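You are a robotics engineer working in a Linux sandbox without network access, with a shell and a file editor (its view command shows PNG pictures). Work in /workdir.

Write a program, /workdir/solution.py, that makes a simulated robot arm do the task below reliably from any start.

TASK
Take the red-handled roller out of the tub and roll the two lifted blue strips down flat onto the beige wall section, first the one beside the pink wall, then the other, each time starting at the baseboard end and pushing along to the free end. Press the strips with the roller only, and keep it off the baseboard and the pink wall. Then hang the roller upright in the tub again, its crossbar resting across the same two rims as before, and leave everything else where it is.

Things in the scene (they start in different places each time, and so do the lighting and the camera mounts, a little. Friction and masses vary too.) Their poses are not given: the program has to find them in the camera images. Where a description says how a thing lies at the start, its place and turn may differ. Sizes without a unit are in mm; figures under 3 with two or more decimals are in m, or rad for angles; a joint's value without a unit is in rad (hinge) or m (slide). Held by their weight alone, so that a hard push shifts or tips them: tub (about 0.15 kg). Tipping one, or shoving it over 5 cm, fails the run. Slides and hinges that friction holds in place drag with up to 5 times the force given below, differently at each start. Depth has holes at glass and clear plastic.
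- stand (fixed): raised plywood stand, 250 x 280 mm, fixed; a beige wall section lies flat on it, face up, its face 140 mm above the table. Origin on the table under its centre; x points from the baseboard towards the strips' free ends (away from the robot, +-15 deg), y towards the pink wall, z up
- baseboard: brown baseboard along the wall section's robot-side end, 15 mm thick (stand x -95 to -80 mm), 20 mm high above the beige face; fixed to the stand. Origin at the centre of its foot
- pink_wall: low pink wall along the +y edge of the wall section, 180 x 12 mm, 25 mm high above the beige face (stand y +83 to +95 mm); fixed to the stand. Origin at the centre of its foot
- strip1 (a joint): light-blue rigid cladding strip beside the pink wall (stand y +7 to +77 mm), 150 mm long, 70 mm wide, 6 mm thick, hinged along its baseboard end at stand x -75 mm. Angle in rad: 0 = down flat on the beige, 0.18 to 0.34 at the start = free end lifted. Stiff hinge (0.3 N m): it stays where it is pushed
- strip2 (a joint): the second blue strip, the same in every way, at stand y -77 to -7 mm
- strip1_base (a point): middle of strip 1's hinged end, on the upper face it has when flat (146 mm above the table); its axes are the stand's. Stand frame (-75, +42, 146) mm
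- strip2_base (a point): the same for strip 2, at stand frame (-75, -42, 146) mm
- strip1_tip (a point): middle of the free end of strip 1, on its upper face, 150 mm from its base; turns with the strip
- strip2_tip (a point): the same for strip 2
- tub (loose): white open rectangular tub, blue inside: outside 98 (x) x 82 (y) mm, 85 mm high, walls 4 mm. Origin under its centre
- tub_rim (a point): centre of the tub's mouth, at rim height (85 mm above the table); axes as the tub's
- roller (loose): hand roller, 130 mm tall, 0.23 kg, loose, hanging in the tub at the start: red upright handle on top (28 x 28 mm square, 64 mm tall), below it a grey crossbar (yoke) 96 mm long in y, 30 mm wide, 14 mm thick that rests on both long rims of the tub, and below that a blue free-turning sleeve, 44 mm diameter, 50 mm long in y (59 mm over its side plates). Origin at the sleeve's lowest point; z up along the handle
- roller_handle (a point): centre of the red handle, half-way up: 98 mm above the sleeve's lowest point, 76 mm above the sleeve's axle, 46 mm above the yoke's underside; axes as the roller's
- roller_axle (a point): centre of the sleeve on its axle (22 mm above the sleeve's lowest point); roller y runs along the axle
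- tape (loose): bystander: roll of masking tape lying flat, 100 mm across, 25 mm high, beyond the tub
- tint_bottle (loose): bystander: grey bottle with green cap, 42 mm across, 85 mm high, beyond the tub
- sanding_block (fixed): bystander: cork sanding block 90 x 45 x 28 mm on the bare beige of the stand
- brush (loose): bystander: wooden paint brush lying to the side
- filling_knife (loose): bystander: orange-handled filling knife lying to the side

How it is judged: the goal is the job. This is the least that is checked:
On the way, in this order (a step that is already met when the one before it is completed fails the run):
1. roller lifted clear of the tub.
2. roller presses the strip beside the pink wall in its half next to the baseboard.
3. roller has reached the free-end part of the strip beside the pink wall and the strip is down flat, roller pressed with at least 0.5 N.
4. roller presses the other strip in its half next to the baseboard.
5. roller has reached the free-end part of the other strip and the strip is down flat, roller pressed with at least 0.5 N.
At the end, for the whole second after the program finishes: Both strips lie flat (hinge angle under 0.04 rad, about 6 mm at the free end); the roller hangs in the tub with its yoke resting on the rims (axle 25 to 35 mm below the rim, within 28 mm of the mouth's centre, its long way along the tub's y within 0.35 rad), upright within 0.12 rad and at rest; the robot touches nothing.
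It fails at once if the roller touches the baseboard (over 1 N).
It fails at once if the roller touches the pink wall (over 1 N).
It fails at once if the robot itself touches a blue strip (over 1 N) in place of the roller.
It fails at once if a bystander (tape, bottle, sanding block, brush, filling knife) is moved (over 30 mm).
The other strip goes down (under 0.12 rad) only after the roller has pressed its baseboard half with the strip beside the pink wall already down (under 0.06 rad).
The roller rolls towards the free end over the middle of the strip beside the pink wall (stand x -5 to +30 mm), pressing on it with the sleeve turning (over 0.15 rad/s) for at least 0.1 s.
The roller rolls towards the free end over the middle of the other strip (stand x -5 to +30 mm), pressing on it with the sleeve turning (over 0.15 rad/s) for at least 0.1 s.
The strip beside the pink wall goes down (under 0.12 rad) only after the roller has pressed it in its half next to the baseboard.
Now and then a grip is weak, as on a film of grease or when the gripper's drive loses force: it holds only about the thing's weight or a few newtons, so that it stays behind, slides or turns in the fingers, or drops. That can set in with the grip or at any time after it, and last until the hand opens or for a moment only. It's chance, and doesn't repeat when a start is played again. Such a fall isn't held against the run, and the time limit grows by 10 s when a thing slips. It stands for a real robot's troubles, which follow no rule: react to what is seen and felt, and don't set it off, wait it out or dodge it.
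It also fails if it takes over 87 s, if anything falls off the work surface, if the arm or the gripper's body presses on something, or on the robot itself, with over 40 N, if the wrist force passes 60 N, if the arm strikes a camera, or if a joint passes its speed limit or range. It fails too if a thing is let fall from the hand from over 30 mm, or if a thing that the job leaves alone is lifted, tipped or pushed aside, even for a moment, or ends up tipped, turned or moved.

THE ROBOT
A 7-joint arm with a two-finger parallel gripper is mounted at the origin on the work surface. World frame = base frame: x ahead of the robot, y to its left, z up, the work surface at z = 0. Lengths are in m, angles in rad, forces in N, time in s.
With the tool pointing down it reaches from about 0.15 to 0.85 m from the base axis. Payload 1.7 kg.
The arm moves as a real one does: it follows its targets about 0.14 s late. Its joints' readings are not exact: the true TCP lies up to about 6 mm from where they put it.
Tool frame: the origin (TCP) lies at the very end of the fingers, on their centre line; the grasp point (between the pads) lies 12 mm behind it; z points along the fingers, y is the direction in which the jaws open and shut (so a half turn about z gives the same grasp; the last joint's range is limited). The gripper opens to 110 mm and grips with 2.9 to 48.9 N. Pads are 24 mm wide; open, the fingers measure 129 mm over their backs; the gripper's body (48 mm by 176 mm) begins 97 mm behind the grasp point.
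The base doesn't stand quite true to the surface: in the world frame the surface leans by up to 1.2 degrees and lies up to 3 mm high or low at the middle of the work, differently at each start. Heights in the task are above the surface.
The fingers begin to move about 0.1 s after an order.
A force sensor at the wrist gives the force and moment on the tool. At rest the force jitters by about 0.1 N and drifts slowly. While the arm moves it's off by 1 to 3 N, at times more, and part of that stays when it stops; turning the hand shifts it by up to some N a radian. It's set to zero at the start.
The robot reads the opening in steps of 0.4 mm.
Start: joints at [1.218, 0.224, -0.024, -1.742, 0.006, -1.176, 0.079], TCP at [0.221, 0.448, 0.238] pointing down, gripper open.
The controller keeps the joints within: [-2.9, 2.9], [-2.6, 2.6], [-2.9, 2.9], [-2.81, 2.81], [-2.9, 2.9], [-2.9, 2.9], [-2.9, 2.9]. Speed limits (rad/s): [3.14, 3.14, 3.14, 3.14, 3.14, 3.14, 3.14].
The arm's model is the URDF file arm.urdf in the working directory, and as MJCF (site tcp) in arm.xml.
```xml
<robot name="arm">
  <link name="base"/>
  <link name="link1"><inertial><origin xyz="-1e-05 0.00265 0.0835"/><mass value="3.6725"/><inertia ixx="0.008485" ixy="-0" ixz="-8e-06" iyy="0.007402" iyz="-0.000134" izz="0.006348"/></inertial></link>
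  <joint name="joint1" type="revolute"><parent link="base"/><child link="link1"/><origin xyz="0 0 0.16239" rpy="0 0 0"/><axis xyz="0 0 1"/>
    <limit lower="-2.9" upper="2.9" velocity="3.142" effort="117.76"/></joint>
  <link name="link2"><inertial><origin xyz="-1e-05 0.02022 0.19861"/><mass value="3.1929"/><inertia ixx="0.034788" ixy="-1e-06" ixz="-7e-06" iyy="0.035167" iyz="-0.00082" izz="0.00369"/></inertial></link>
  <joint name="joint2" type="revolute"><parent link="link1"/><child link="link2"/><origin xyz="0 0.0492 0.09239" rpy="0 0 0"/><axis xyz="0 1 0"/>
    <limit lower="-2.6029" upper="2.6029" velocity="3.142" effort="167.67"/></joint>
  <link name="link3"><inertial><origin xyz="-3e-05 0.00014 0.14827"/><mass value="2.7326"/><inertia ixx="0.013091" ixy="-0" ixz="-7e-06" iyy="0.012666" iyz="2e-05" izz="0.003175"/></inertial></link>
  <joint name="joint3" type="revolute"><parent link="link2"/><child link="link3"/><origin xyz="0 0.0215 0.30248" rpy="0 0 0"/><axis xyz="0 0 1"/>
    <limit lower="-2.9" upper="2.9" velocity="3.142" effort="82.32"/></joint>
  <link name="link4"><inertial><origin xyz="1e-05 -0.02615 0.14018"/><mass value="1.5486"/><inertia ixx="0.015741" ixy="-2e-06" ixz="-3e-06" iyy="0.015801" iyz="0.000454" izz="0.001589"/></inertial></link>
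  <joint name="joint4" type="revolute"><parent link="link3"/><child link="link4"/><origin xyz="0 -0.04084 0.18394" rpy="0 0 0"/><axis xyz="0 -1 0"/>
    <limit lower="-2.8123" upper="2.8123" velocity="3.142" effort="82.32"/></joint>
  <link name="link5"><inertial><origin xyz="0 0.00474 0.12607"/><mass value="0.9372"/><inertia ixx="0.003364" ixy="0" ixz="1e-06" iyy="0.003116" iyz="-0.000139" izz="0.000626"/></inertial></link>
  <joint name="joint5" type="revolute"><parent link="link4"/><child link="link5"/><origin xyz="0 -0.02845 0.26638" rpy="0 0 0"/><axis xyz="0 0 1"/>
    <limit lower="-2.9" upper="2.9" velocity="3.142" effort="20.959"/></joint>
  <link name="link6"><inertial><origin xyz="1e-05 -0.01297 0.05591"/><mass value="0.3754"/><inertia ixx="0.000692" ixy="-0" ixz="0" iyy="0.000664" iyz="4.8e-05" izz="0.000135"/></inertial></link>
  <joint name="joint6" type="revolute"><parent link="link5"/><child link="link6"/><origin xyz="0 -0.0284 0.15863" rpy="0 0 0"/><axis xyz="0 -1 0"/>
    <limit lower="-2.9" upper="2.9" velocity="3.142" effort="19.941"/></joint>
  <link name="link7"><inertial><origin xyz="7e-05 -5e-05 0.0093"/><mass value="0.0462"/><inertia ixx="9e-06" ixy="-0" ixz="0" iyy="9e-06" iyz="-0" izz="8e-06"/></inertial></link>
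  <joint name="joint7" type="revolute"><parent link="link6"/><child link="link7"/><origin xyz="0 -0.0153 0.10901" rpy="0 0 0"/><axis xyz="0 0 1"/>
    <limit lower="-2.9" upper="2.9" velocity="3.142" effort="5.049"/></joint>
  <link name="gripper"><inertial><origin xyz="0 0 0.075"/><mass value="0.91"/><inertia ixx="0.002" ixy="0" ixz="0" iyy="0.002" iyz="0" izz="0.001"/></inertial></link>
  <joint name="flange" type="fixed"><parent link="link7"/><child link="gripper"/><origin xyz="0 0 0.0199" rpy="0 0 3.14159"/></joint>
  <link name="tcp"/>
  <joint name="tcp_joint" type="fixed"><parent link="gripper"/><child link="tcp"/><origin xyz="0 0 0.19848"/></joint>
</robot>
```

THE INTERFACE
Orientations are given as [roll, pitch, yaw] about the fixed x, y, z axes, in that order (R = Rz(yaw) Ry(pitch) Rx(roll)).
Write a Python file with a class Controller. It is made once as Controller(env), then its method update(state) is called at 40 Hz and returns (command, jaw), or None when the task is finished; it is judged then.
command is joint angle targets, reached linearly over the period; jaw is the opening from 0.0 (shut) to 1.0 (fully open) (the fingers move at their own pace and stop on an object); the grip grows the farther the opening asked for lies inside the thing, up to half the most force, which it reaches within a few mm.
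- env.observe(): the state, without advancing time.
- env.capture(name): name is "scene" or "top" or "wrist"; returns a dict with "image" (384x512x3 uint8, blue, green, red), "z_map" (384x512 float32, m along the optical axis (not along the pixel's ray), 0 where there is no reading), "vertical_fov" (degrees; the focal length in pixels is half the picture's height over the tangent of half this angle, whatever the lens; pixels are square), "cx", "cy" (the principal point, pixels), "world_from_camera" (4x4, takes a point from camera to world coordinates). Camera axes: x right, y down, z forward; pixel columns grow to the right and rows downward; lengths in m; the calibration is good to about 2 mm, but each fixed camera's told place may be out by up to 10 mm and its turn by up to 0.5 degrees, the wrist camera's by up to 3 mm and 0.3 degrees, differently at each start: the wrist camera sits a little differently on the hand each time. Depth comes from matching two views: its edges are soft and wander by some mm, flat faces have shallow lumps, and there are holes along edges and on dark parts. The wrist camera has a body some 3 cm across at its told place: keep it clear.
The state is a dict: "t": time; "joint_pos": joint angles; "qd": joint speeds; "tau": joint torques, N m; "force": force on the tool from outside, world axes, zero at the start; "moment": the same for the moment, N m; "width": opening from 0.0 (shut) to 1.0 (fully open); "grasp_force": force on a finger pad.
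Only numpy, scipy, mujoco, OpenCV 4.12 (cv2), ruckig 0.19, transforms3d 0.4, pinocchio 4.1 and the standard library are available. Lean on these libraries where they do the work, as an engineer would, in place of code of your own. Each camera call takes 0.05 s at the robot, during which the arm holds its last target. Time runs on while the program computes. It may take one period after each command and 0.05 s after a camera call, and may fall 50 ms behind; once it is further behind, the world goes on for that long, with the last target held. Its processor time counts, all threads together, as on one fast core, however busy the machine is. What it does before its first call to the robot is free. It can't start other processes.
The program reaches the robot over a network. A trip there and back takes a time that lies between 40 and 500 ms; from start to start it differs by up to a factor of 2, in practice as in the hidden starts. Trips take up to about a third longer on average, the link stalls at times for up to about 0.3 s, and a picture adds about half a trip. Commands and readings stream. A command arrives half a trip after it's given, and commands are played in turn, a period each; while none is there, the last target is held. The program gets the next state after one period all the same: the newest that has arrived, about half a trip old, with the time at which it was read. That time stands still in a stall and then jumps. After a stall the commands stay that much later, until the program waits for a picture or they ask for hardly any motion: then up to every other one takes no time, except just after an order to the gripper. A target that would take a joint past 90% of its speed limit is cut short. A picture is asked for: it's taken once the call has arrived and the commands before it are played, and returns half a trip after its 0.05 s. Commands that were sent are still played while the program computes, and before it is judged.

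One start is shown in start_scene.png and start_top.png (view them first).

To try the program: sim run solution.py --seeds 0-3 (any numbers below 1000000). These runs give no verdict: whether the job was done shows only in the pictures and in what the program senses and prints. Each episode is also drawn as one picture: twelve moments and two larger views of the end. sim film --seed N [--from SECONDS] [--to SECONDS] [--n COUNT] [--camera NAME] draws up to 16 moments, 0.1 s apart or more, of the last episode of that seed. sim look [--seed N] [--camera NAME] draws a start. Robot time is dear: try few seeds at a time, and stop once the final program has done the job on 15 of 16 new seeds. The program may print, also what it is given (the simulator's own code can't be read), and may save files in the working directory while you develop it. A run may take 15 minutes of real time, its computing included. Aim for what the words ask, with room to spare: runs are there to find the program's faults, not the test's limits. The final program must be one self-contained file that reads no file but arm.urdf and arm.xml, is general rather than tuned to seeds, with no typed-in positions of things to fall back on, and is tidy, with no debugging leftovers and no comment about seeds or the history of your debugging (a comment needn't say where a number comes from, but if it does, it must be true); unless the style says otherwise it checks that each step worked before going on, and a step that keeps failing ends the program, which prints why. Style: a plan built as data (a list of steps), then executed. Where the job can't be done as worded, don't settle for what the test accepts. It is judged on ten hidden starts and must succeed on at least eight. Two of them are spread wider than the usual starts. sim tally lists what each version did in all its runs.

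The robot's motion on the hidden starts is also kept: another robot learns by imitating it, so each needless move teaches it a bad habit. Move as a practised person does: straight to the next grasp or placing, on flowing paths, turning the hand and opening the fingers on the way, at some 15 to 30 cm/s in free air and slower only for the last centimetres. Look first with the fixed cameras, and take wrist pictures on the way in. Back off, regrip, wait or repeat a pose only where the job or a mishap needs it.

View /workdir/start_scene.png

View /workdir/start_top.png

```bash
cd /workdir; ls -la; cat arm.xml; sim --help; nproc; python -V
```

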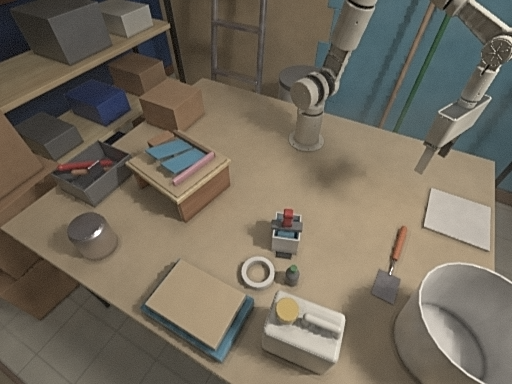

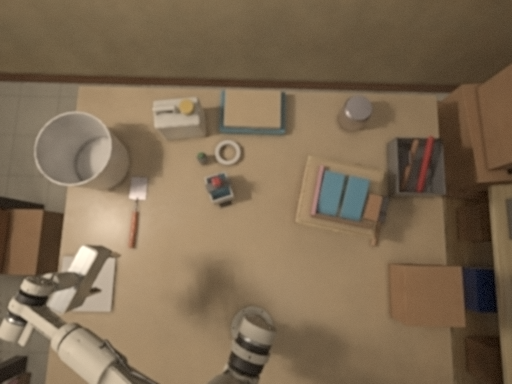

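```text
total 552
drwxr-xr-x  3 agent agent   4096 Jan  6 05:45 .
drwxr-xr-x 23 root  root    4096 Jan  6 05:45 ..
-rw-r--r--  1 agent agent   3458 Jan  1  1970 arm.urdf
-rw-r--r--  1 agent agent   2395 Jan  1  1970 arm.xml
drwxr-xr-x  2 agent agent   4096 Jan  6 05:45 pics
-rw-r--r--  1 agent agent 301168 Jan  1  1970 start_scene.png
-rw-r--r--  1 agent agent 238436 Jan  1  1970 start_top.png
<mujoco model="arm">
  <compiler angle="radian" eulerseq="XYZ"/>
  <worldbody>
    <body name="link1" pos="0 0 0.16239" euler="0 0 0">
      <joint name="joint1" axis="0 0 1" range="-2.9 2.9" armature="2.64"/>
      <inertial pos="-1e-05 0.00265 0.0835" mass="3.6725" fullinertia="0.008485 0.007402 0.006348 -0 -8e-06 -0.000134"/>
      <body name="link2" pos="0 0.0492 0.09239" euler="0 0 0">
        <joint name="joint2" axis="0 1 0" range="-2.6029 2.6029" armature="4.38"/>
        <inertial pos="-1e-05 0.02022 0.19861" mass="3.1929" fullinertia="0.034788 0.035167 0.00369 -1e-06 -7e-06 -0.00082"/>
        <body name="link3" pos="0 0.0215 0.30248" euler="0 0 0">
          <joint name="joint3" axis="0 0 1" range="-2.9 2.9" armature="1.52"/>
          <inertial pos="-3e-05 0.00014 0.14827" mass="2.7326" fullinertia="0.013091 0.012666 0.003175 -0 -7e-06 2e-05"/>
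          <body name="link4" pos="0 -0.04084 0.18394" euler="0 0 0">
            <joint name="joint4" axis="0 -1 0" range="-2.8123 2.8123" armature="1.52"/>
            <inertial pos="1e-05 -0.02615 0.14018" mass="1.5486" fullinertia="0.015741 0.015801 0.001589 -2e-06 -3e-06 0.000454"/>
            <body name="link5" pos="0 -0.02845 0.26638" euler="0 0 0">
              <joint name="joint5" axis="0 0 1" range="-2.9 2.9" armature="0.167"/>
              <inertial pos="0 0.00474 0.12607" mass="0.9372" fullinertia="0.003364 0.003116 0.000626 0 1e-06 -0.000139"/>
              <body name="link6" pos="0 -0.0284 0.15863" euler="0 0 0">
                <joint name="joint6" axis="0 -1 0" range="-2.9 2.9" armature="0.166"/>
                <inertial pos="1e-05 -0.01297 0.05591" mass="0.3754" fullinertia="0.000692 0.000664 0.000135 -0 0 4.8e-05"/>
                <body name="link7" pos="0 -0.0153 0.10901" euler="0 0 0">
                  <joint name="joint7" axis="0 0 1" range="-2.9 2.9" armature="0.00955"/>
                  <inertial pos="7e-05 -5e-05 0.0093" mass="0.0462" fullinertia="9e-06 9e-06 8e-06 -0 0 -0"/>
                  <body name="gripper" pos="0 0 0.0199" euler="0 0 3.14159">
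                    <inertial pos="0 0 0.075" mass="0.91" diaginertia="0.002 0.002 0.001"/>
                    <site name="tcp" pos="0 0 0.19848"/>
                  </body>
                </body>
              </body>
            </body>
          </body>
        </body>
      </body>
    </body>
  </worldbody>
</mujoco>usage: sim [-h] {run,look,film,tally} ...

positional arguments:
  {run,look,film,tally}

options:
  -h, --help            show this help message and exit
4
Python 3.13.15
```

```bash
cd /workdir; sim run --help; sim look --help; sim film --help; sim tally --help; ls pics; sim look --seed 1 --camera wrist; sim look --seed 2; ls pics
```

```text
usage: sim run [-h] [--seeds SEEDS] [--film] program

positional arguments:
  program

options:
  -h, --help     show this help message and exit
  --seeds SEEDS
  --film
usage: sim look [-h] [--seed SEED] [--camera CAMERA]

options:
  -h, --help       show this help message and exit
  --seed SEED
  --camera CAMERA
usage: sim film [-h] [--seed SEED] [--from START] [--to STOP] [--n N]
                [--camera CAMERA]

options:
  -h, --help       show this help message and exit
  --seed SEED
  --from START
  --to STOP
  --n N
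  --camera CAMERA
usage: sim tally [-h] [program]

positional arguments:
  program

options:
  -h, --help  show this help message and exit
picture: /workdir/pics/look_1.png
picture: /workdir/pics/look_2.png
look_1.png
look_2.png
```

View /workdir/pics/look_1.png

View /workdir/pics/look_2.png

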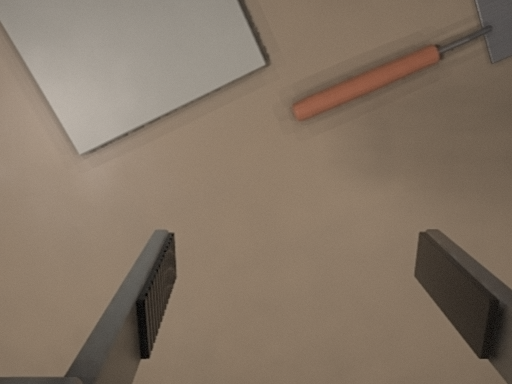

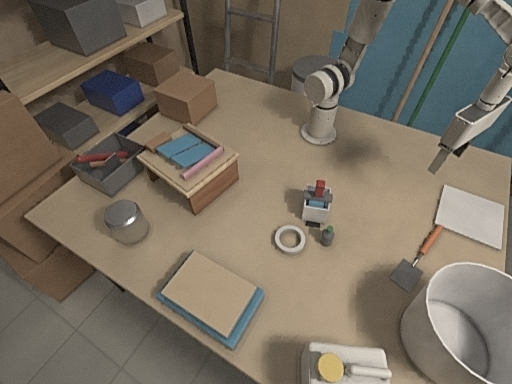

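```bash
cd /workdir; mkdir -p dev data; cat > dev/grab.py <<'E'
import pickle, time, os, numpy as np
class Controller:
    def __init__(s, env):
        s.env=env
        d={'state':env.observe()}
        for n in ('scene','top','wrist'):
            t=env.observe()['t']; d[n]=env.capture(n); print(n,t,env.observe()['t'])
        k=len([f for f in os.listdir('data') if f.startswith('g')])
        pickle.dump(d,open(f'data/g{k}_{int(time.time()*1000)%100000}.pkl','wb'))
        print(k,d['state'])
        np.set_printoptions(precision=4,suppress=True)
        for n in ('scene','top','wrist'): print(n,{k:v for k,v in d[n].items() if k not in('image','z_map')})
    def update(s,st): return None
E
sim run dev/grab.py --seeds 0-5; ls data
```

```text
seed 0: ran (2.15 s)
  peaks (forces smoothed over 0.04 s; joint_speed as a share of its limit): {'wrist_N': 0.02, 'joint_speed': 0.0}
  printed:
    scene 0.0 0.2083
    top 0.2083 0.4917
    wrist 0.4917 0.775
    3 {'t': 0.0, 'joint_pos': array([ 1.21769597,  0.22360581, -0.02383816, -1.74298104,  0.00580469,
           -1.17577656,  0.07921129]), 'qd': array([-0.00093063, -0.00044686, -0.00047062,  0.00043096,  0.00043253,
            0.00112514,  0.00048931]), 'tau': array([-5.14412204e-02, -2.13540801e+01, -8.10167059e-01,  1.03908489e+01,
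           -4.74691479e-01,  1.87401584e-02,  4.35229766e-03]), 'force': array([0., 0., 0.]), 'moment': array([-0.00227828, -0.00147368, -0.00342689]), 'grasp_force': 0.0, 'width': 0.9998187420699657}
    scene {'vertical_fov': 67.0246118197972, 'cx': 254.47775153059933, 'cy': 189.1972896709888, 'world_from_camera': array([[-0.5115,  0.6734, -0.5337,  0.9955],
           [ 0.859 ,  0.4155, -0.2991,  0.2729],
           [ 0.0204, -0.6114, -0.791 ,  0.8814],
           [ 0.    ,  0.    ,  0.    ,  1.    ]])}
    top {'vertical_fov': 61.092174126445634, 'cx': 261.8528940646144, 'cy': 195.91125434723608, 'world_from_camera': array([[-0.0101, -0.9837,  0.1794,  0.3027],
           [-0.9999,  0.0117,  0.0077, -0.0356],
           [-0.0096, -0.1793, -0.9838,  1.2607],
           [ 0.    ,  0.    ,  0.    ,  1.    ]])}
    wrist {'vertical_fov': 48.94153877398506, 'cx': 247.94856416917426, 'cy': 184.6410334112793, 'world_from_camera': array([[ 0.8973, -0.4242, -0.1223,  0.237 ],
           [-0.4415, -0.862 , -0.2492,  0.5323],
           [ 0.0003,  0.2776, -0.9607,  0.4171],
           [ 0.    ,  0.    ,  0.    ,  1.    ]])}
seed 1: ran (2.07 s)
  peaks (forces smoothed over 0.04 s; joint_speed as a share of its limit): {'wrist_N': 0.03, 'joint_speed': 0.0}
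  printed:
    scene 0.0 0.1917
    top 0.1917 0.4417
    wrist 0.4417 0.7
    0 {'t': 0.0, 'joint_pos': array([ 1.21771462,  0.22361335, -0.02384403, -1.74245764,  0.00581156,
           -1.17576749,  0.07919688]), 'qd': array([-9.23768500e-04, -9.06775699e-06,  1.36947597e-03,  1.32839221e-03,
            4.94825537e-04,  9.05735307e-04,  4.45517624e-04]), 'tau': array([-3.13096101e-01, -2.08426082e+01, -8.79269776e-01,  1.18768100e+01,
           -4.92592023e-01,  5.64223398e-02,  4.24654748e-03]), 'force': array([0., 0., 0.]), 'moment': array([ 0.00338169, -0.00773716,  0.00228912]), 'grasp_force': 0.0, 'width': 0.9998187420699657}
    scene {'vertical_fov': 67.0246118197972, 'cx': 254.47775153059933, 'cy': 189.1972896709888, 'world_from_camera': array([[-0.4703,  0.6784, -0.5645,  1.0134],
           [ 0.8824,  0.3718, -0.2883,  0.2634],
           [ 0.0143, -0.6337, -0.7735,  0.8246],
           [ 0.    ,  0.    ,  0.    ,  1.    ]])}
    top {'vertical_fov': 61.092174126445634, 'cx': 261.8528940646144, 'cy': 195.91125434723608, 'world_from_camera': array([[-0.0198, -0.9849,  0.172 ,  0.301 ],
           [-0.9998,  0.0205,  0.0022, -0.0081],
           [-0.0057, -0.1719, -0.9851,  1.2793],
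           [ 0.    ,  0.    ,  0.    ,  1.    ]])}
    wrist {'vertical_fov': 48.94153877398506, 'cx': 247.94856416917426, 'cy': 184.6410334112793, 'world_from_camera': array([[ 0.8973, -0.4242, -0.1221,  0.237 ],
           [-0.4414, -0.8621, -0.2487,  0.5324],
           [ 0.0002,  0.277 , -0.9609,  0.4173],
           [ 0.    ,  0.    ,  0.    ,  1.    ]])}
seed 2: ran (2.29 s)
  peaks (forces smoothed over 0.04 s; joint_speed as a share of its limit): {'wrist_N': 0.01, 'joint_speed': 0.0}
  printed:
    scene 0.0 0.2417
    top 0.2417 0.5667
    wrist 0.5667 0.9
    1 {'t': 0.0, 'joint_pos': array([ 1.21771043,  0.22361309, -0.02384481, -1.74298145,  0.00579483,
           -1.17575029,  0.0792018 ]), 'qd': array([ 0.0006501 ,  0.00024688,  0.00053055, -0.00081619,  0.00042428,
            0.00088404, -0.00019251]), 'tau': array([ 9.77944704e-03, -2.14700420e+01, -7.96307116e-01,  1.03670832e+01,
           -4.66870869e-01,  9.67775903e-03, -7.43583365e-04]), 'force': array([0., 0., 0.]), 'moment': array([ 0.00085167,  0.00444321, -0.00241994]), 'grasp_force': 0.0, 'width': 0.9998187420699657}
    scene {'vertical_fov': 67.0246118197972, 'cx': 254.47775153059933, 'cy': 189.1972896709888, 'world_from_camera': array([[-0.5114,  0.6752, -0.5316,  1.0102],
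           [ 0.8593,  0.4009, -0.3176,  0.2802],
           [-0.0014, -0.6192, -0.7852,  0.8628],
           [ 0.    ,  0.    ,  0.    ,  1.    ]])}
    top {'vertical_fov': 61.092174126445634, 'cx': 261.8528940646144, 'cy': 195.91125434723608, 'world_from_camera': array([[ 0.0137, -0.9819,  0.1889,  0.2903],
           [-0.9998, -0.0159, -0.0101, -0.0123],
           [ 0.0129, -0.1887, -0.982 ,  1.2846],
           [ 0.    ,  0.    ,  0.    ,  1.    ]])}
    wrist {'vertical_fov': 48.94153877398506, 'cx': 247.94856416917426, 'cy': 184.6410334112793, 'world_from_camera': array([[ 0.8973, -0.4242, -0.1223,  0.237 ],
           [-0.4415, -0.862 , -0.2492,  0.5323],
           [ 0.0003,  0.2776, -0.9607,  0.417 ],
           [ 0.    ,  0.    ,  0.    ,  1.    ]])}
seed 3: ran (2.24 s)
  peaks (forces smoothed over 0.04 s; joint_speed as a share of its limit): {'wrist_N': 0.02, 'joint_speed': 0.0}
  printed:
    scene 0.0 0.2333
    top 0.2333 0.5333
    wrist 0.5333 0.85
    2 {'t': 0.0, 'joint_pos': array([ 1.21768895,  0.22428385, -0.02386522, -1.74298538,  0.00581672,
           -1.17576198,  0.07920414]), 'qd': array([ 1.32756448e-04,  3.44764424e-04, -2.33533832e-04, -5.58891608e-04,
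           -5.56310202e-05, -9.46334018e-04,  8.83339240e-06]), 'tau': array([ 3.41620340e-01, -1.87610992e+01, -5.80551079e-01,  1.03717320e+01,
           -4.39252938e-01,  1.47466775e-02,  5.23536458e-03]), 'force': array([0., 0., 0.]), 'moment': array([-0.00225066, -0.00312883, -0.00478453]), 'grasp_force': 0.0, 'width': 0.9998187420699657}
    scene {'vertical_fov': 67.0246118197972, 'cx': 254.47775153059933, 'cy': 189.1972896709888, 'world_from_camera': array([[-0.501 ,  0.6918, -0.5199,  0.9966],
           [ 0.8653,  0.3922, -0.3121,  0.2726],
           [-0.012 , -0.6063, -0.7952,  0.8684],
           [ 0.    ,  0.    ,  0.    ,  1.    ]])}
    top {'vertical_fov': 61.092174126445634, 'cx': 261.8528940646144, 'cy': 195.91125434723608, 'world_from_camera': array([[ 0.0234, -0.9846,  0.1733,  0.2819],
           [-0.9997, -0.0214,  0.0136, -0.0184],
           [-0.0097, -0.1736, -0.9848,  1.2795],
           [ 0.    ,  0.    ,  0.    ,  1.    ]])}
    wrist {'vertical_fov': 48.94153877398506, 'cx': 247.94856416917426, 'cy': 184.6410334112793, 'world_from_camera': array([[ 0.8973, -0.4241, -0.1225,  0.237 ],
           [-0.4415, -0.8618, -0.2498,  0.5324],
           [ 0.0004,  0.2782, -0.9605,  0.4167],
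           [ 0.    ,  0.    ,  0.    ,  1.    ]])}
seed 4: ran (2.53 s)
  peaks (forces smoothed over 0.04 s; joint_speed as a share of its limit): {'wrist_N': 0.03, 'joint_speed': 0.0}
  printed:
    scene 0.0 0.2917
    top 0.2917 0.7083
    wrist 0.7083 1.1167
    5 {'t': 0.0, 'joint_pos': array([ 1.21771231,  0.2236134 , -0.02384527, -1.7424461 ,  0.0058116 ,
           -1.17577167,  0.07918836]), 'qd': array([-0.00015762, -0.00032345, -0.00041209,  0.00036738,  0.00028717,
            0.00135057, -0.00018435]), 'tau': array([-2.16101040e-01, -2.08332734e+01, -8.21721185e-01,  1.18763986e+01,
           -4.88683649e-01,  6.19343720e-02, -1.87465207e-03]), 'force': array([0., 0., 0.]), 'moment': array([ 0.00888686, -0.00638291,  0.00954347]), 'grasp_force': 0.0, 'width': 0.9998187420699657}
    scene {'vertical_fov': 67.0246118197972, 'cx': 254.47775153059933, 'cy': 189.1972896709888, 'world_from_camera': array([[-0.4824,  0.6651, -0.57  ,  1.021 ],
           [ 0.8759,  0.3653, -0.3152,  0.3045],
           [-0.0014, -0.6513, -0.7588,  0.8578],
           [ 0.    ,  0.    ,  0.    ,  1.    ]])}
    top {'vertical_fov': 61.092174126445634, 'cx': 261.8528940646144, 'cy': 195.91125434723608, 'world_from_camera': array([[ 0.009 , -0.984 ,  0.1778,  0.2968],
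           [-0.9999, -0.007 ,  0.012 , -0.0187],
           [-0.0106, -0.1779, -0.984 ,  1.2831],
           [ 0.    ,  0.    ,  0.    ,  1.    ]])}
    wrist {'vertical_fov': 48.94153877398506, 'cx': 247.94856416917426, 'cy': 184.6410334112793, 'world_from_camera': array([[ 0.8973, -0.4242, -0.1221,  0.237 ],
           [-0.4414, -0.8621, -0.2487,  0.5324],
           [ 0.0002,  0.277 , -0.9609,  0.4173],
           [ 0.    ,  0.    ,  0.    ,  1.    ]])}
seed 5: ran (2.25 s)
  peaks (forces smoothed over 0.04 s; joint_speed as a share of its limit): {'wrist_N': 0.02, 'joint_speed': 0.0}
  printed:
    scene 0.0 0.2333
    top 0.2333 0.55
    wrist 0.55 0.8667
    4 {'t': 0.0, 'joint_pos': array([ 1.21770739,  0.22428158, -0.02384489, -1.74246083,  0.00580966,
           -1.1757703 ,  0.07918624]), 'qd': array([-0.00053078, -0.0007483 ,  0.00018603,  0.00060957,  0.00051627,
           -0.00123051, -0.00075229]), 'tau': array([-6.69886961e-02, -1.88848313e+01, -8.54698754e-01,  1.17149255e+01,
           -4.79147425e-01,  7.41050457e-03,  6.25481019e-03]), 'force': array([0., 0., 0.]), 'moment': array([-0.00075104,  0.0020103 ,  0.00322253]), 'grasp_force': 0.0, 'width': 0.9998187420699657}
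    scene {'vertical_fov': 67.0246118197972, 'cx': 254.47775153059933, 'cy': 189.1972896709888, 'world_from_camera': array([[-0.5299,  0.6601, -0.5324,  1.0037],
           [ 0.8476,  0.4334, -0.3062,  0.2582],
           [ 0.0286, -0.6135, -0.7892,  0.8636],
           [ 0.    ,  0.    ,  0.    ,  1.    ]])}
    top {'vertical_fov': 61.092174126445634, 'cx': 261.8528940646144, 'cy': 195.91125434723608, 'world_from_camera': array([[-0.0187, -0.9842,  0.1761,  0.2923],
           [-0.9998,  0.0185, -0.0027, -0.0207],
           [-0.0006, -0.1761, -0.9844,  1.2658],
           [ 0.    ,  0.    ,  0.    ,  1.    ]])}
    wrist {'vertical_fov': 48.94153877398506, 'cx': 247.94856416917426, 'cy': 184.6410334112793, 'world_from_camera': array([[ 0.8973, -0.4242, -0.1223,  0.2371],
           [-0.4415, -0.862 , -0.2493,  0.5325],
           [ 0.0003,  0.2777, -0.9607,  0.4169],
           [ 0.    ,  0.    ,  0.    ,  1.    ]])}
6 run
g0_76203.pkl
g1_76392.pkl
g2_76985.pkl
g3_77036.pkl
g4_79413.pkl
g5_79536.pkl
```

```bash
cd /workdir; cat > dev/v.py <<'E'
import pickle,glob,numpy as np,cv2
def cloud(c):
    z=c['z_map'];h,w=z.shape;f=h/2/np.tan(np.radians(c['vertical_fov'])/2)
    u,v=np.meshgrid(np.arange(w),np.arange(h))
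    P=np.stack([(u-c['cx'])/f*z,(v-c['cy'])/f*z,z],-1);T=c['world_from_camera']
    return P@T[:3,:3].T+T[:3,3]
if __name__=='__main__':
  rows=[]
  for f in sorted(glob.glob('data/g*.pkl')):
    d=pickle.load(open(f,'rb'))
    row=[]
    for n in ('top','scene'):
        c=d[n];P=cloud(c)
        hz=cv2.applyColorMap(np.clip((P[...,2]+.02)/.24*255,0,255).astype(np.uint8),cv2.COLORMAP_TURBO);hz[c['z_map']==0]=0
        sl=(slice(110,280),slice(170,420)) if n=='top' else (slice(110,280),slice(100,350))
        row+= [cv2.resize(a[sl],None,fx=2,fy=2,interpolation=cv2.INTER_NEAREST) for a in(c['image'],hz)]
    rows.append(np.hstack(row))
  cv2.imwrite('pics/a.png',np.vstack(rows[:3]));cv2.imwrite('pics/b.png',np.vstack(rows[3:]))
E
python dev/v.py
```

View /workdir/pics/a.png

View /workdir/pics/b.png

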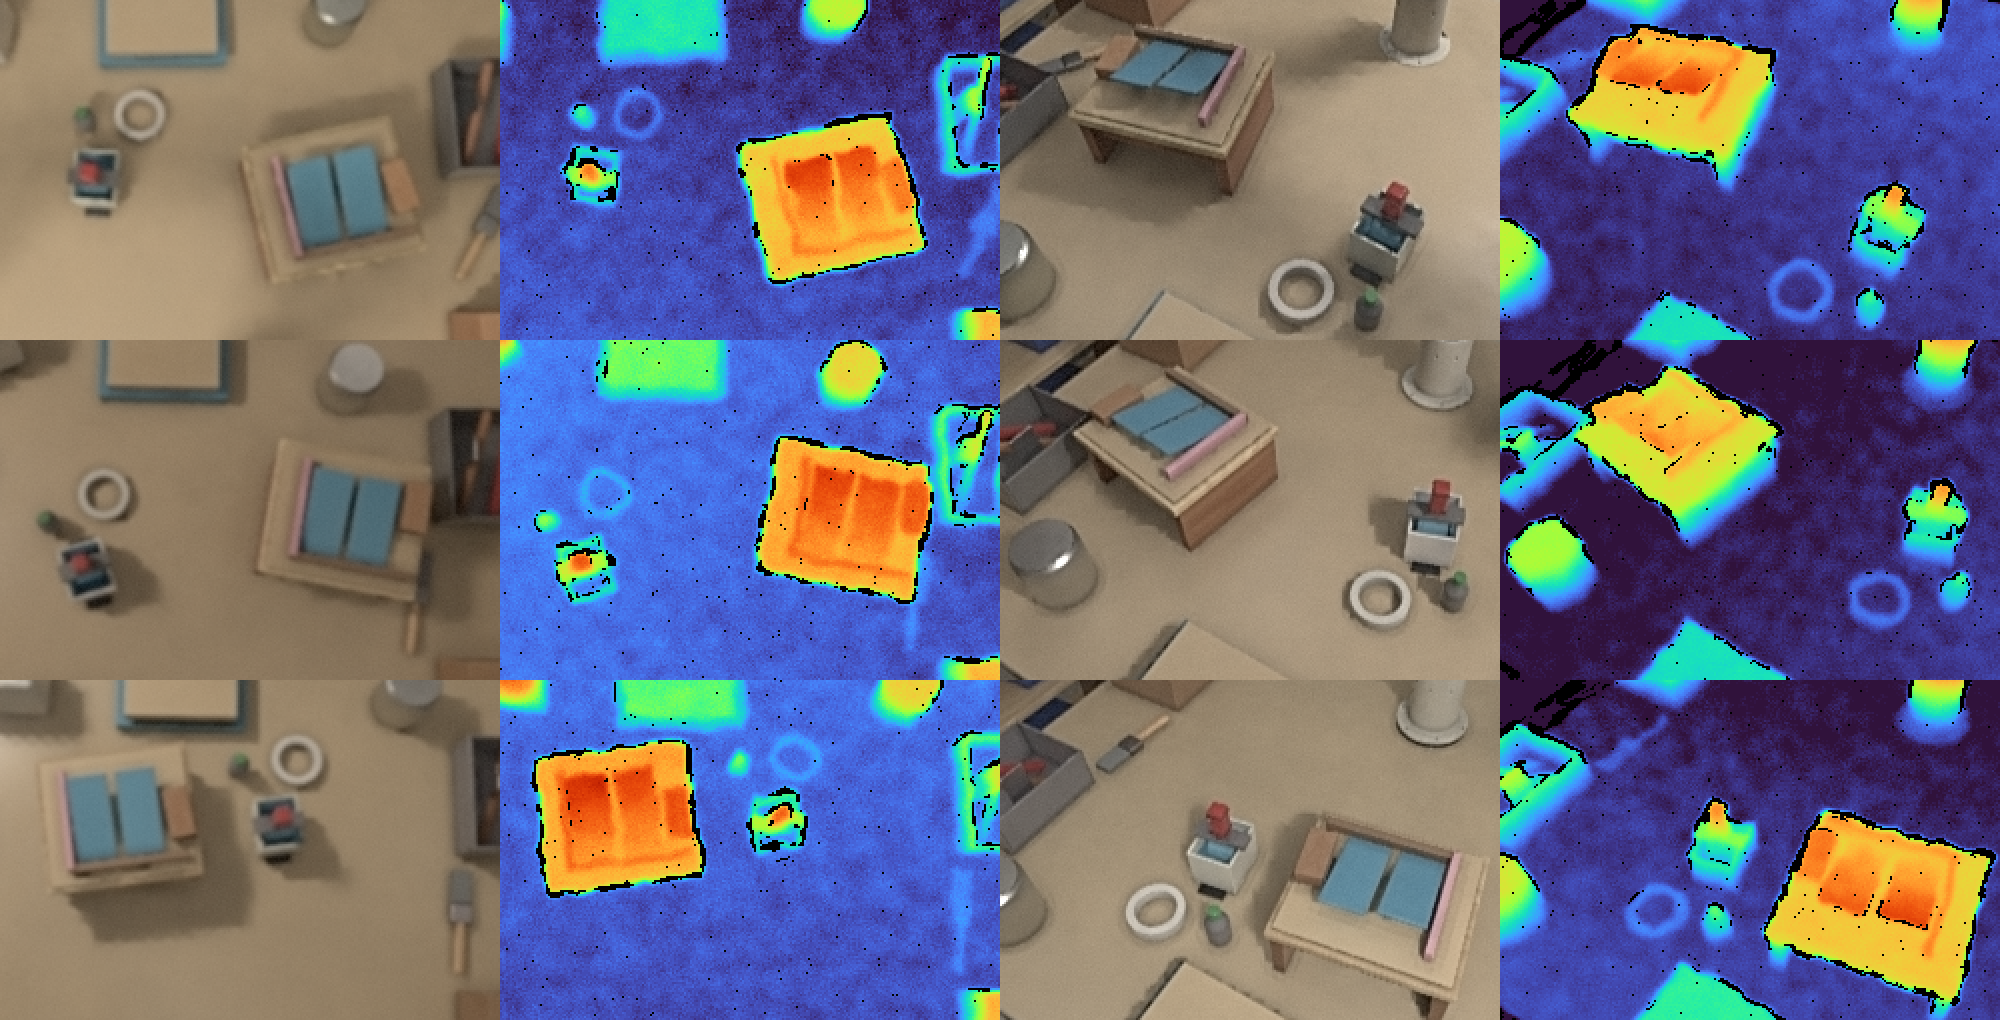

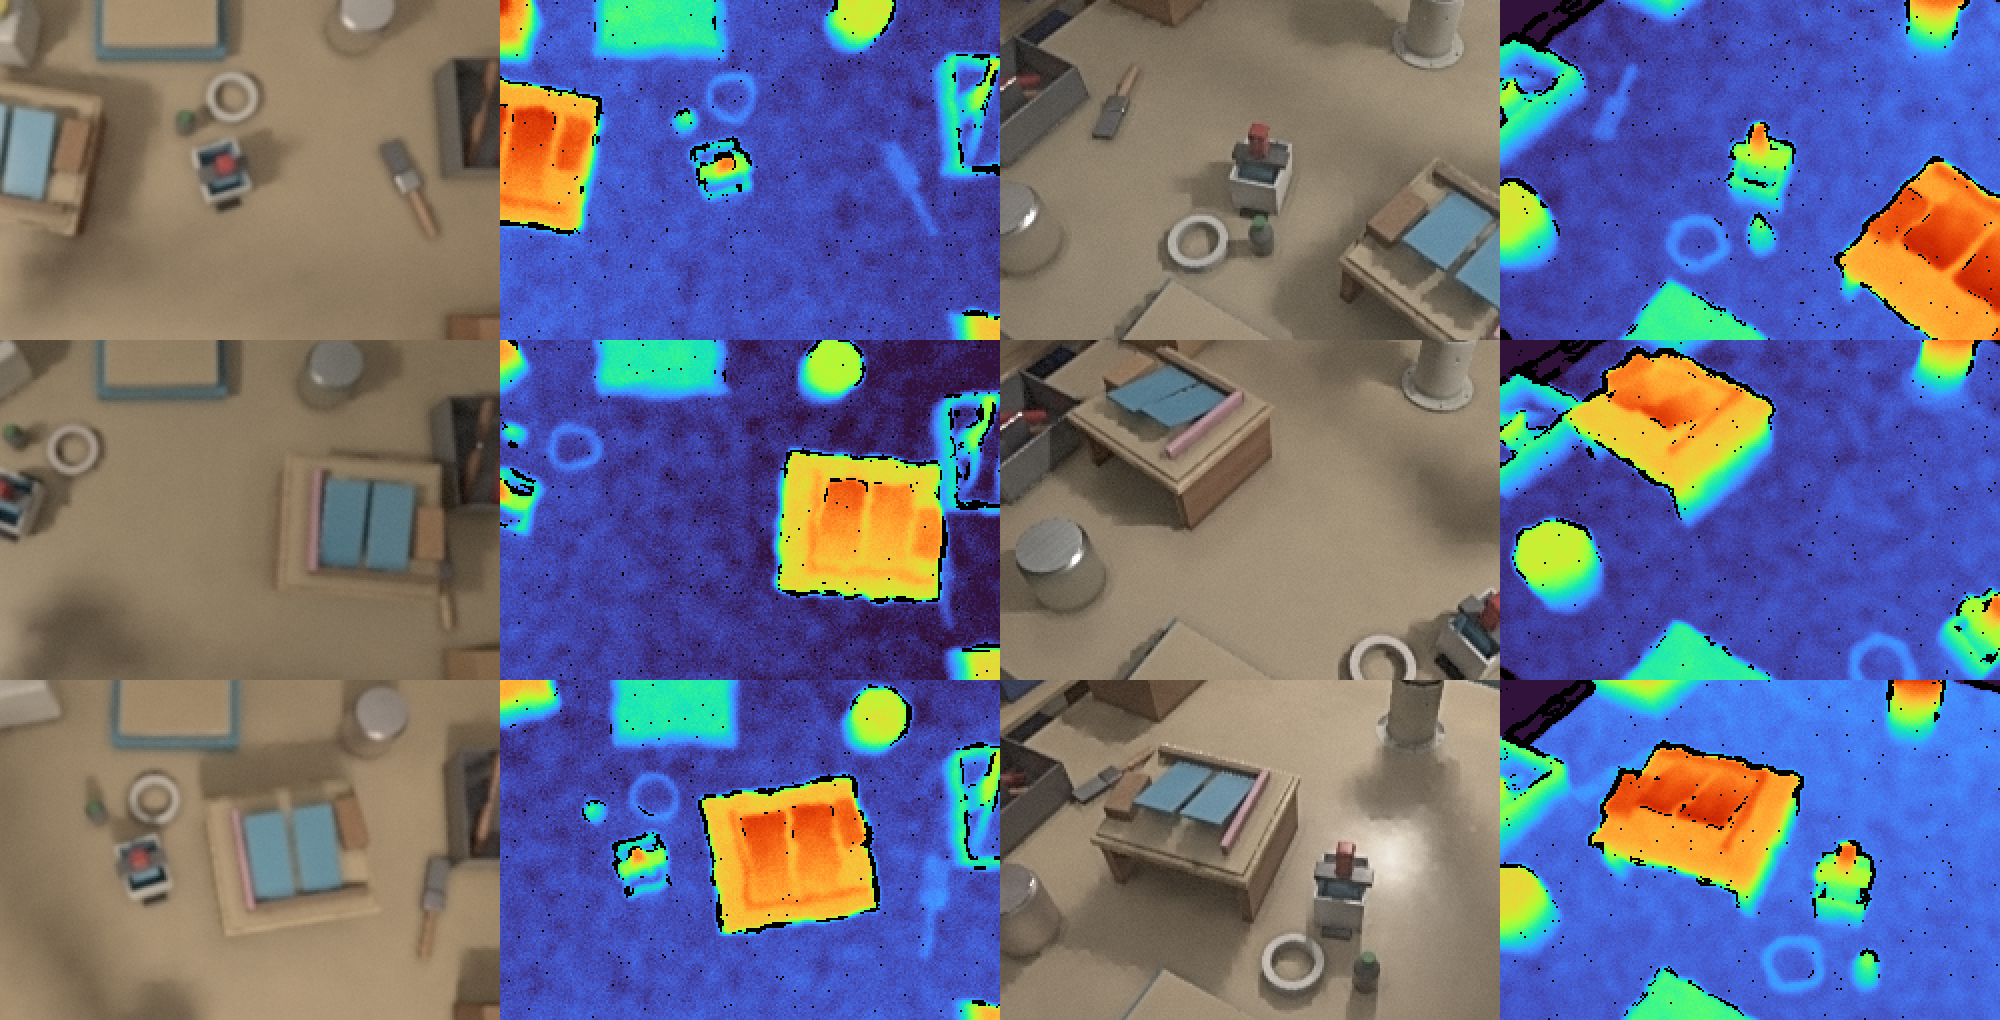

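```bash
cd /workdir; cat > dev/c.py <<'E'
import pickle,glob,numpy as np,cv2
from v import cloud
rows=[]
for f in sorted(glob.glob('data/g*.pkl')):
    d=pickle.load(open(f,'rb'));row=[]
    for n in ('top','scene'):
        c=d[n];P=cloud(c);ok=c['z_map']>0
        h,s,v=cv2.split(cv2.cvtColor(c['image'],cv2.COLOR_BGR2HSV_FULL).astype(float));h*=360/256;s/=255
        band=ok&(P[...,2]>.09)&(P[...,2]<.23)&(np.hypot(P[...,0],P[...,1])<.9)&(P[...,0]>0.1)
        red=((h<12)|(h>345))&(s>.42);blue=(h>175)&(h<225)&(s>.2);pink=((h>315)|(h<5))&(s>.12)&(s<.42)
        o=c['image']//2
        for nm,m,col in(('red',red,(0,0,255)),('blue',blue,(255,100,0)),('pink',pink,(255,0,255))):
            o[m&band]=col
            k,l,st,_=cv2.connectedComponentsWithStats((m&band).astype(np.uint8))
            for i in range(1,k):
                if st[i,4]>15: mm=l==i;print(f[5:7],n,nm,st[i,4],np.median(P[mm],0).round(3),np.median(c['image'][mm],0),round(np.median(h[mm])),round(np.median(s[mm]),2))
        row.append(o)
    rows.append(np.hstack(row))
cv2.imwrite('pics/a.png',np.hstack([np.vstack(rows[:3]),np.vstack(rows[3:])]))
E
python dev/c.py
```

View /workdir/pics/a.png

```text
g0 top red 62 [0.502 0.16  0.151] [ 68.   72.5 143. ] 4 0.51
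g0 top blue 1589 [ 0.451 -0.272  0.16 ] [130. 120.  86.] 194 0.34
g0 top pink 80 [ 0.434 -0.188  0.154] [106.5 107.  128. ] 4 0.17
g0 scene red 85 [0.524 0.151 0.14 ] [51. 53. 94.] 4 0.48
g0 scene blue 925 [ 0.464 -0.287  0.16 ] [127. 113.  82.] 200 0.35
g0 scene pink 182 [ 0.456 -0.195  0.153] [124. 121. 148.] 350 0.19
g0 scene pink 37 [0.526 0.15  0.102] [47. 48. 68.] 1 0.3
g1 top red 47 [0.414 0.149 0.169] [ 60.  65. 118.] 4 0.49
g1 top blue 1552 [ 0.504 -0.319  0.166] [116. 107.  79.] 195 0.32
g1 top pink 104 [ 0.514 -0.231  0.165] [103.  102.5 127. ] 4 0.19
g1 top pink 16 [0.426 0.163 0.16 ] [62.  61.  93.5] 4 0.35
g1 scene red 83 [0.41  0.164 0.136] [ 56.  61. 111.] 6 0.51
g1 scene blue 959 [ 0.496 -0.313  0.142] [137. 121.  89.] 200 0.35
g1 scene pink 253 [ 0.514 -0.224  0.141] [136. 134. 170.] 353 0.21
g2 top red 44 [ 0.548 -0.175  0.161] [ 67.  70. 135.] 3 0.5
g2 top blue 1463 [0.541 0.121 0.167] [139. 128.  95.] 195 0.33
g2 top pink 61 [0.519 0.201 0.168] [126. 125. 145.] 4 0.16
g2 top pink 24 [ 0.56  -0.165  0.15 ] [ 76.   77.  115.5] 4 0.33
g2 scene red 113 [ 0.558 -0.164  0.136] [ 63.  69. 129.] 4 0.51
g2 scene blue 795 [0.557 0.086 0.156] [155. 138.  97.] 198 0.37
g2 scene blue 797 [0.54  0.169 0.157] [153. 135.  95.] 198 0.38
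g2 scene pink 20 [ 0.563 -0.172  0.098] [62.5 65.  96. ] 4 0.35
g2 scene pink 200 [0.535 0.213 0.152] [166. 166. 202.] 350 0.18
g3 top red 50 [ 0.517 -0.097  0.153] [ 74.   77.  149.5] 3 0.5
g3 top blue 474 [0.551 0.232 0.177] [172. 161. 133.] 195 0.23
g3 top blue 51 [0.571 0.284 0.153] [79. 78. 62.] 187 0.22
g3 top pink 79 [0.532 0.372 0.167] [127. 126. 151.] 347 0.18
g3 scene red 48 [ 0.508 -0.097  0.16 ] [ 70.5  77.  133.5] 7 0.46
g3 scene blue 895 [0.528 0.237 0.179] [161. 141. 102.] 201 0.36
g3 scene blue 1049 [0.543 0.322 0.179] [160. 139. 102.] 201 0.36
g3 scene pink 275 [0.556 0.364 0.173] [158. 155. 184.] 349 0.16
g4 top red 62 [0.54  0.298 0.148] [ 63.5  66.  119. ] 4 0.5
g4 top blue 1649 [ 0.465 -0.344  0.15 ] [127. 116.  86.] 195 0.32
g4 top pink 123 [ 0.477 -0.254  0.147] [112. 111. 136.] 326 0.18
g4 scene red 109 [0.549 0.297 0.15 ] [51. 54. 93.] 4 0.48
g4 scene blue 961 [ 0.472 -0.346  0.158] [140. 122.  88.] 200 0.37
g4 scene pink 232 [ 0.485 -0.255  0.153] [130.5 128.5 160.5] 352 0.2
g4 scene pink 19 [ 0.629 -0.581  0.103] [59. 59. 74.] 353 0.16
g4 scene pink 25 [0.547 0.309 0.14 ] [ 80.  81. 103.] 3 0.3
g4 scene pink 17 [0.551 0.292 0.108] [42. 43. 60.] 4 0.31
g5 top red 37 [0.492 0.075 0.146] [ 74.  77. 149.] 4 0.49
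g5 top blue 677 [ 0.51  -0.236  0.162] [153. 142. 107.] 194 0.31
g5 top blue 680 [ 0.496 -0.153  0.165] [157. 145. 109.] 194 0.31
g5 top pink 40 [ 0.46  -0.117  0.156] [127.  127.5 151. ] 3 0.16
g5 top pink 21 [0.503 0.083 0.126] [ 74.  73. 112.] 4 0.36
g5 scene blue 957 [ 0.517 -0.197  0.178] [157. 141. 109.] 200 0.31
g5 scene pink 147 [ 0.512 -0.108  0.169] [153. 153. 182.] 350 0.16
```

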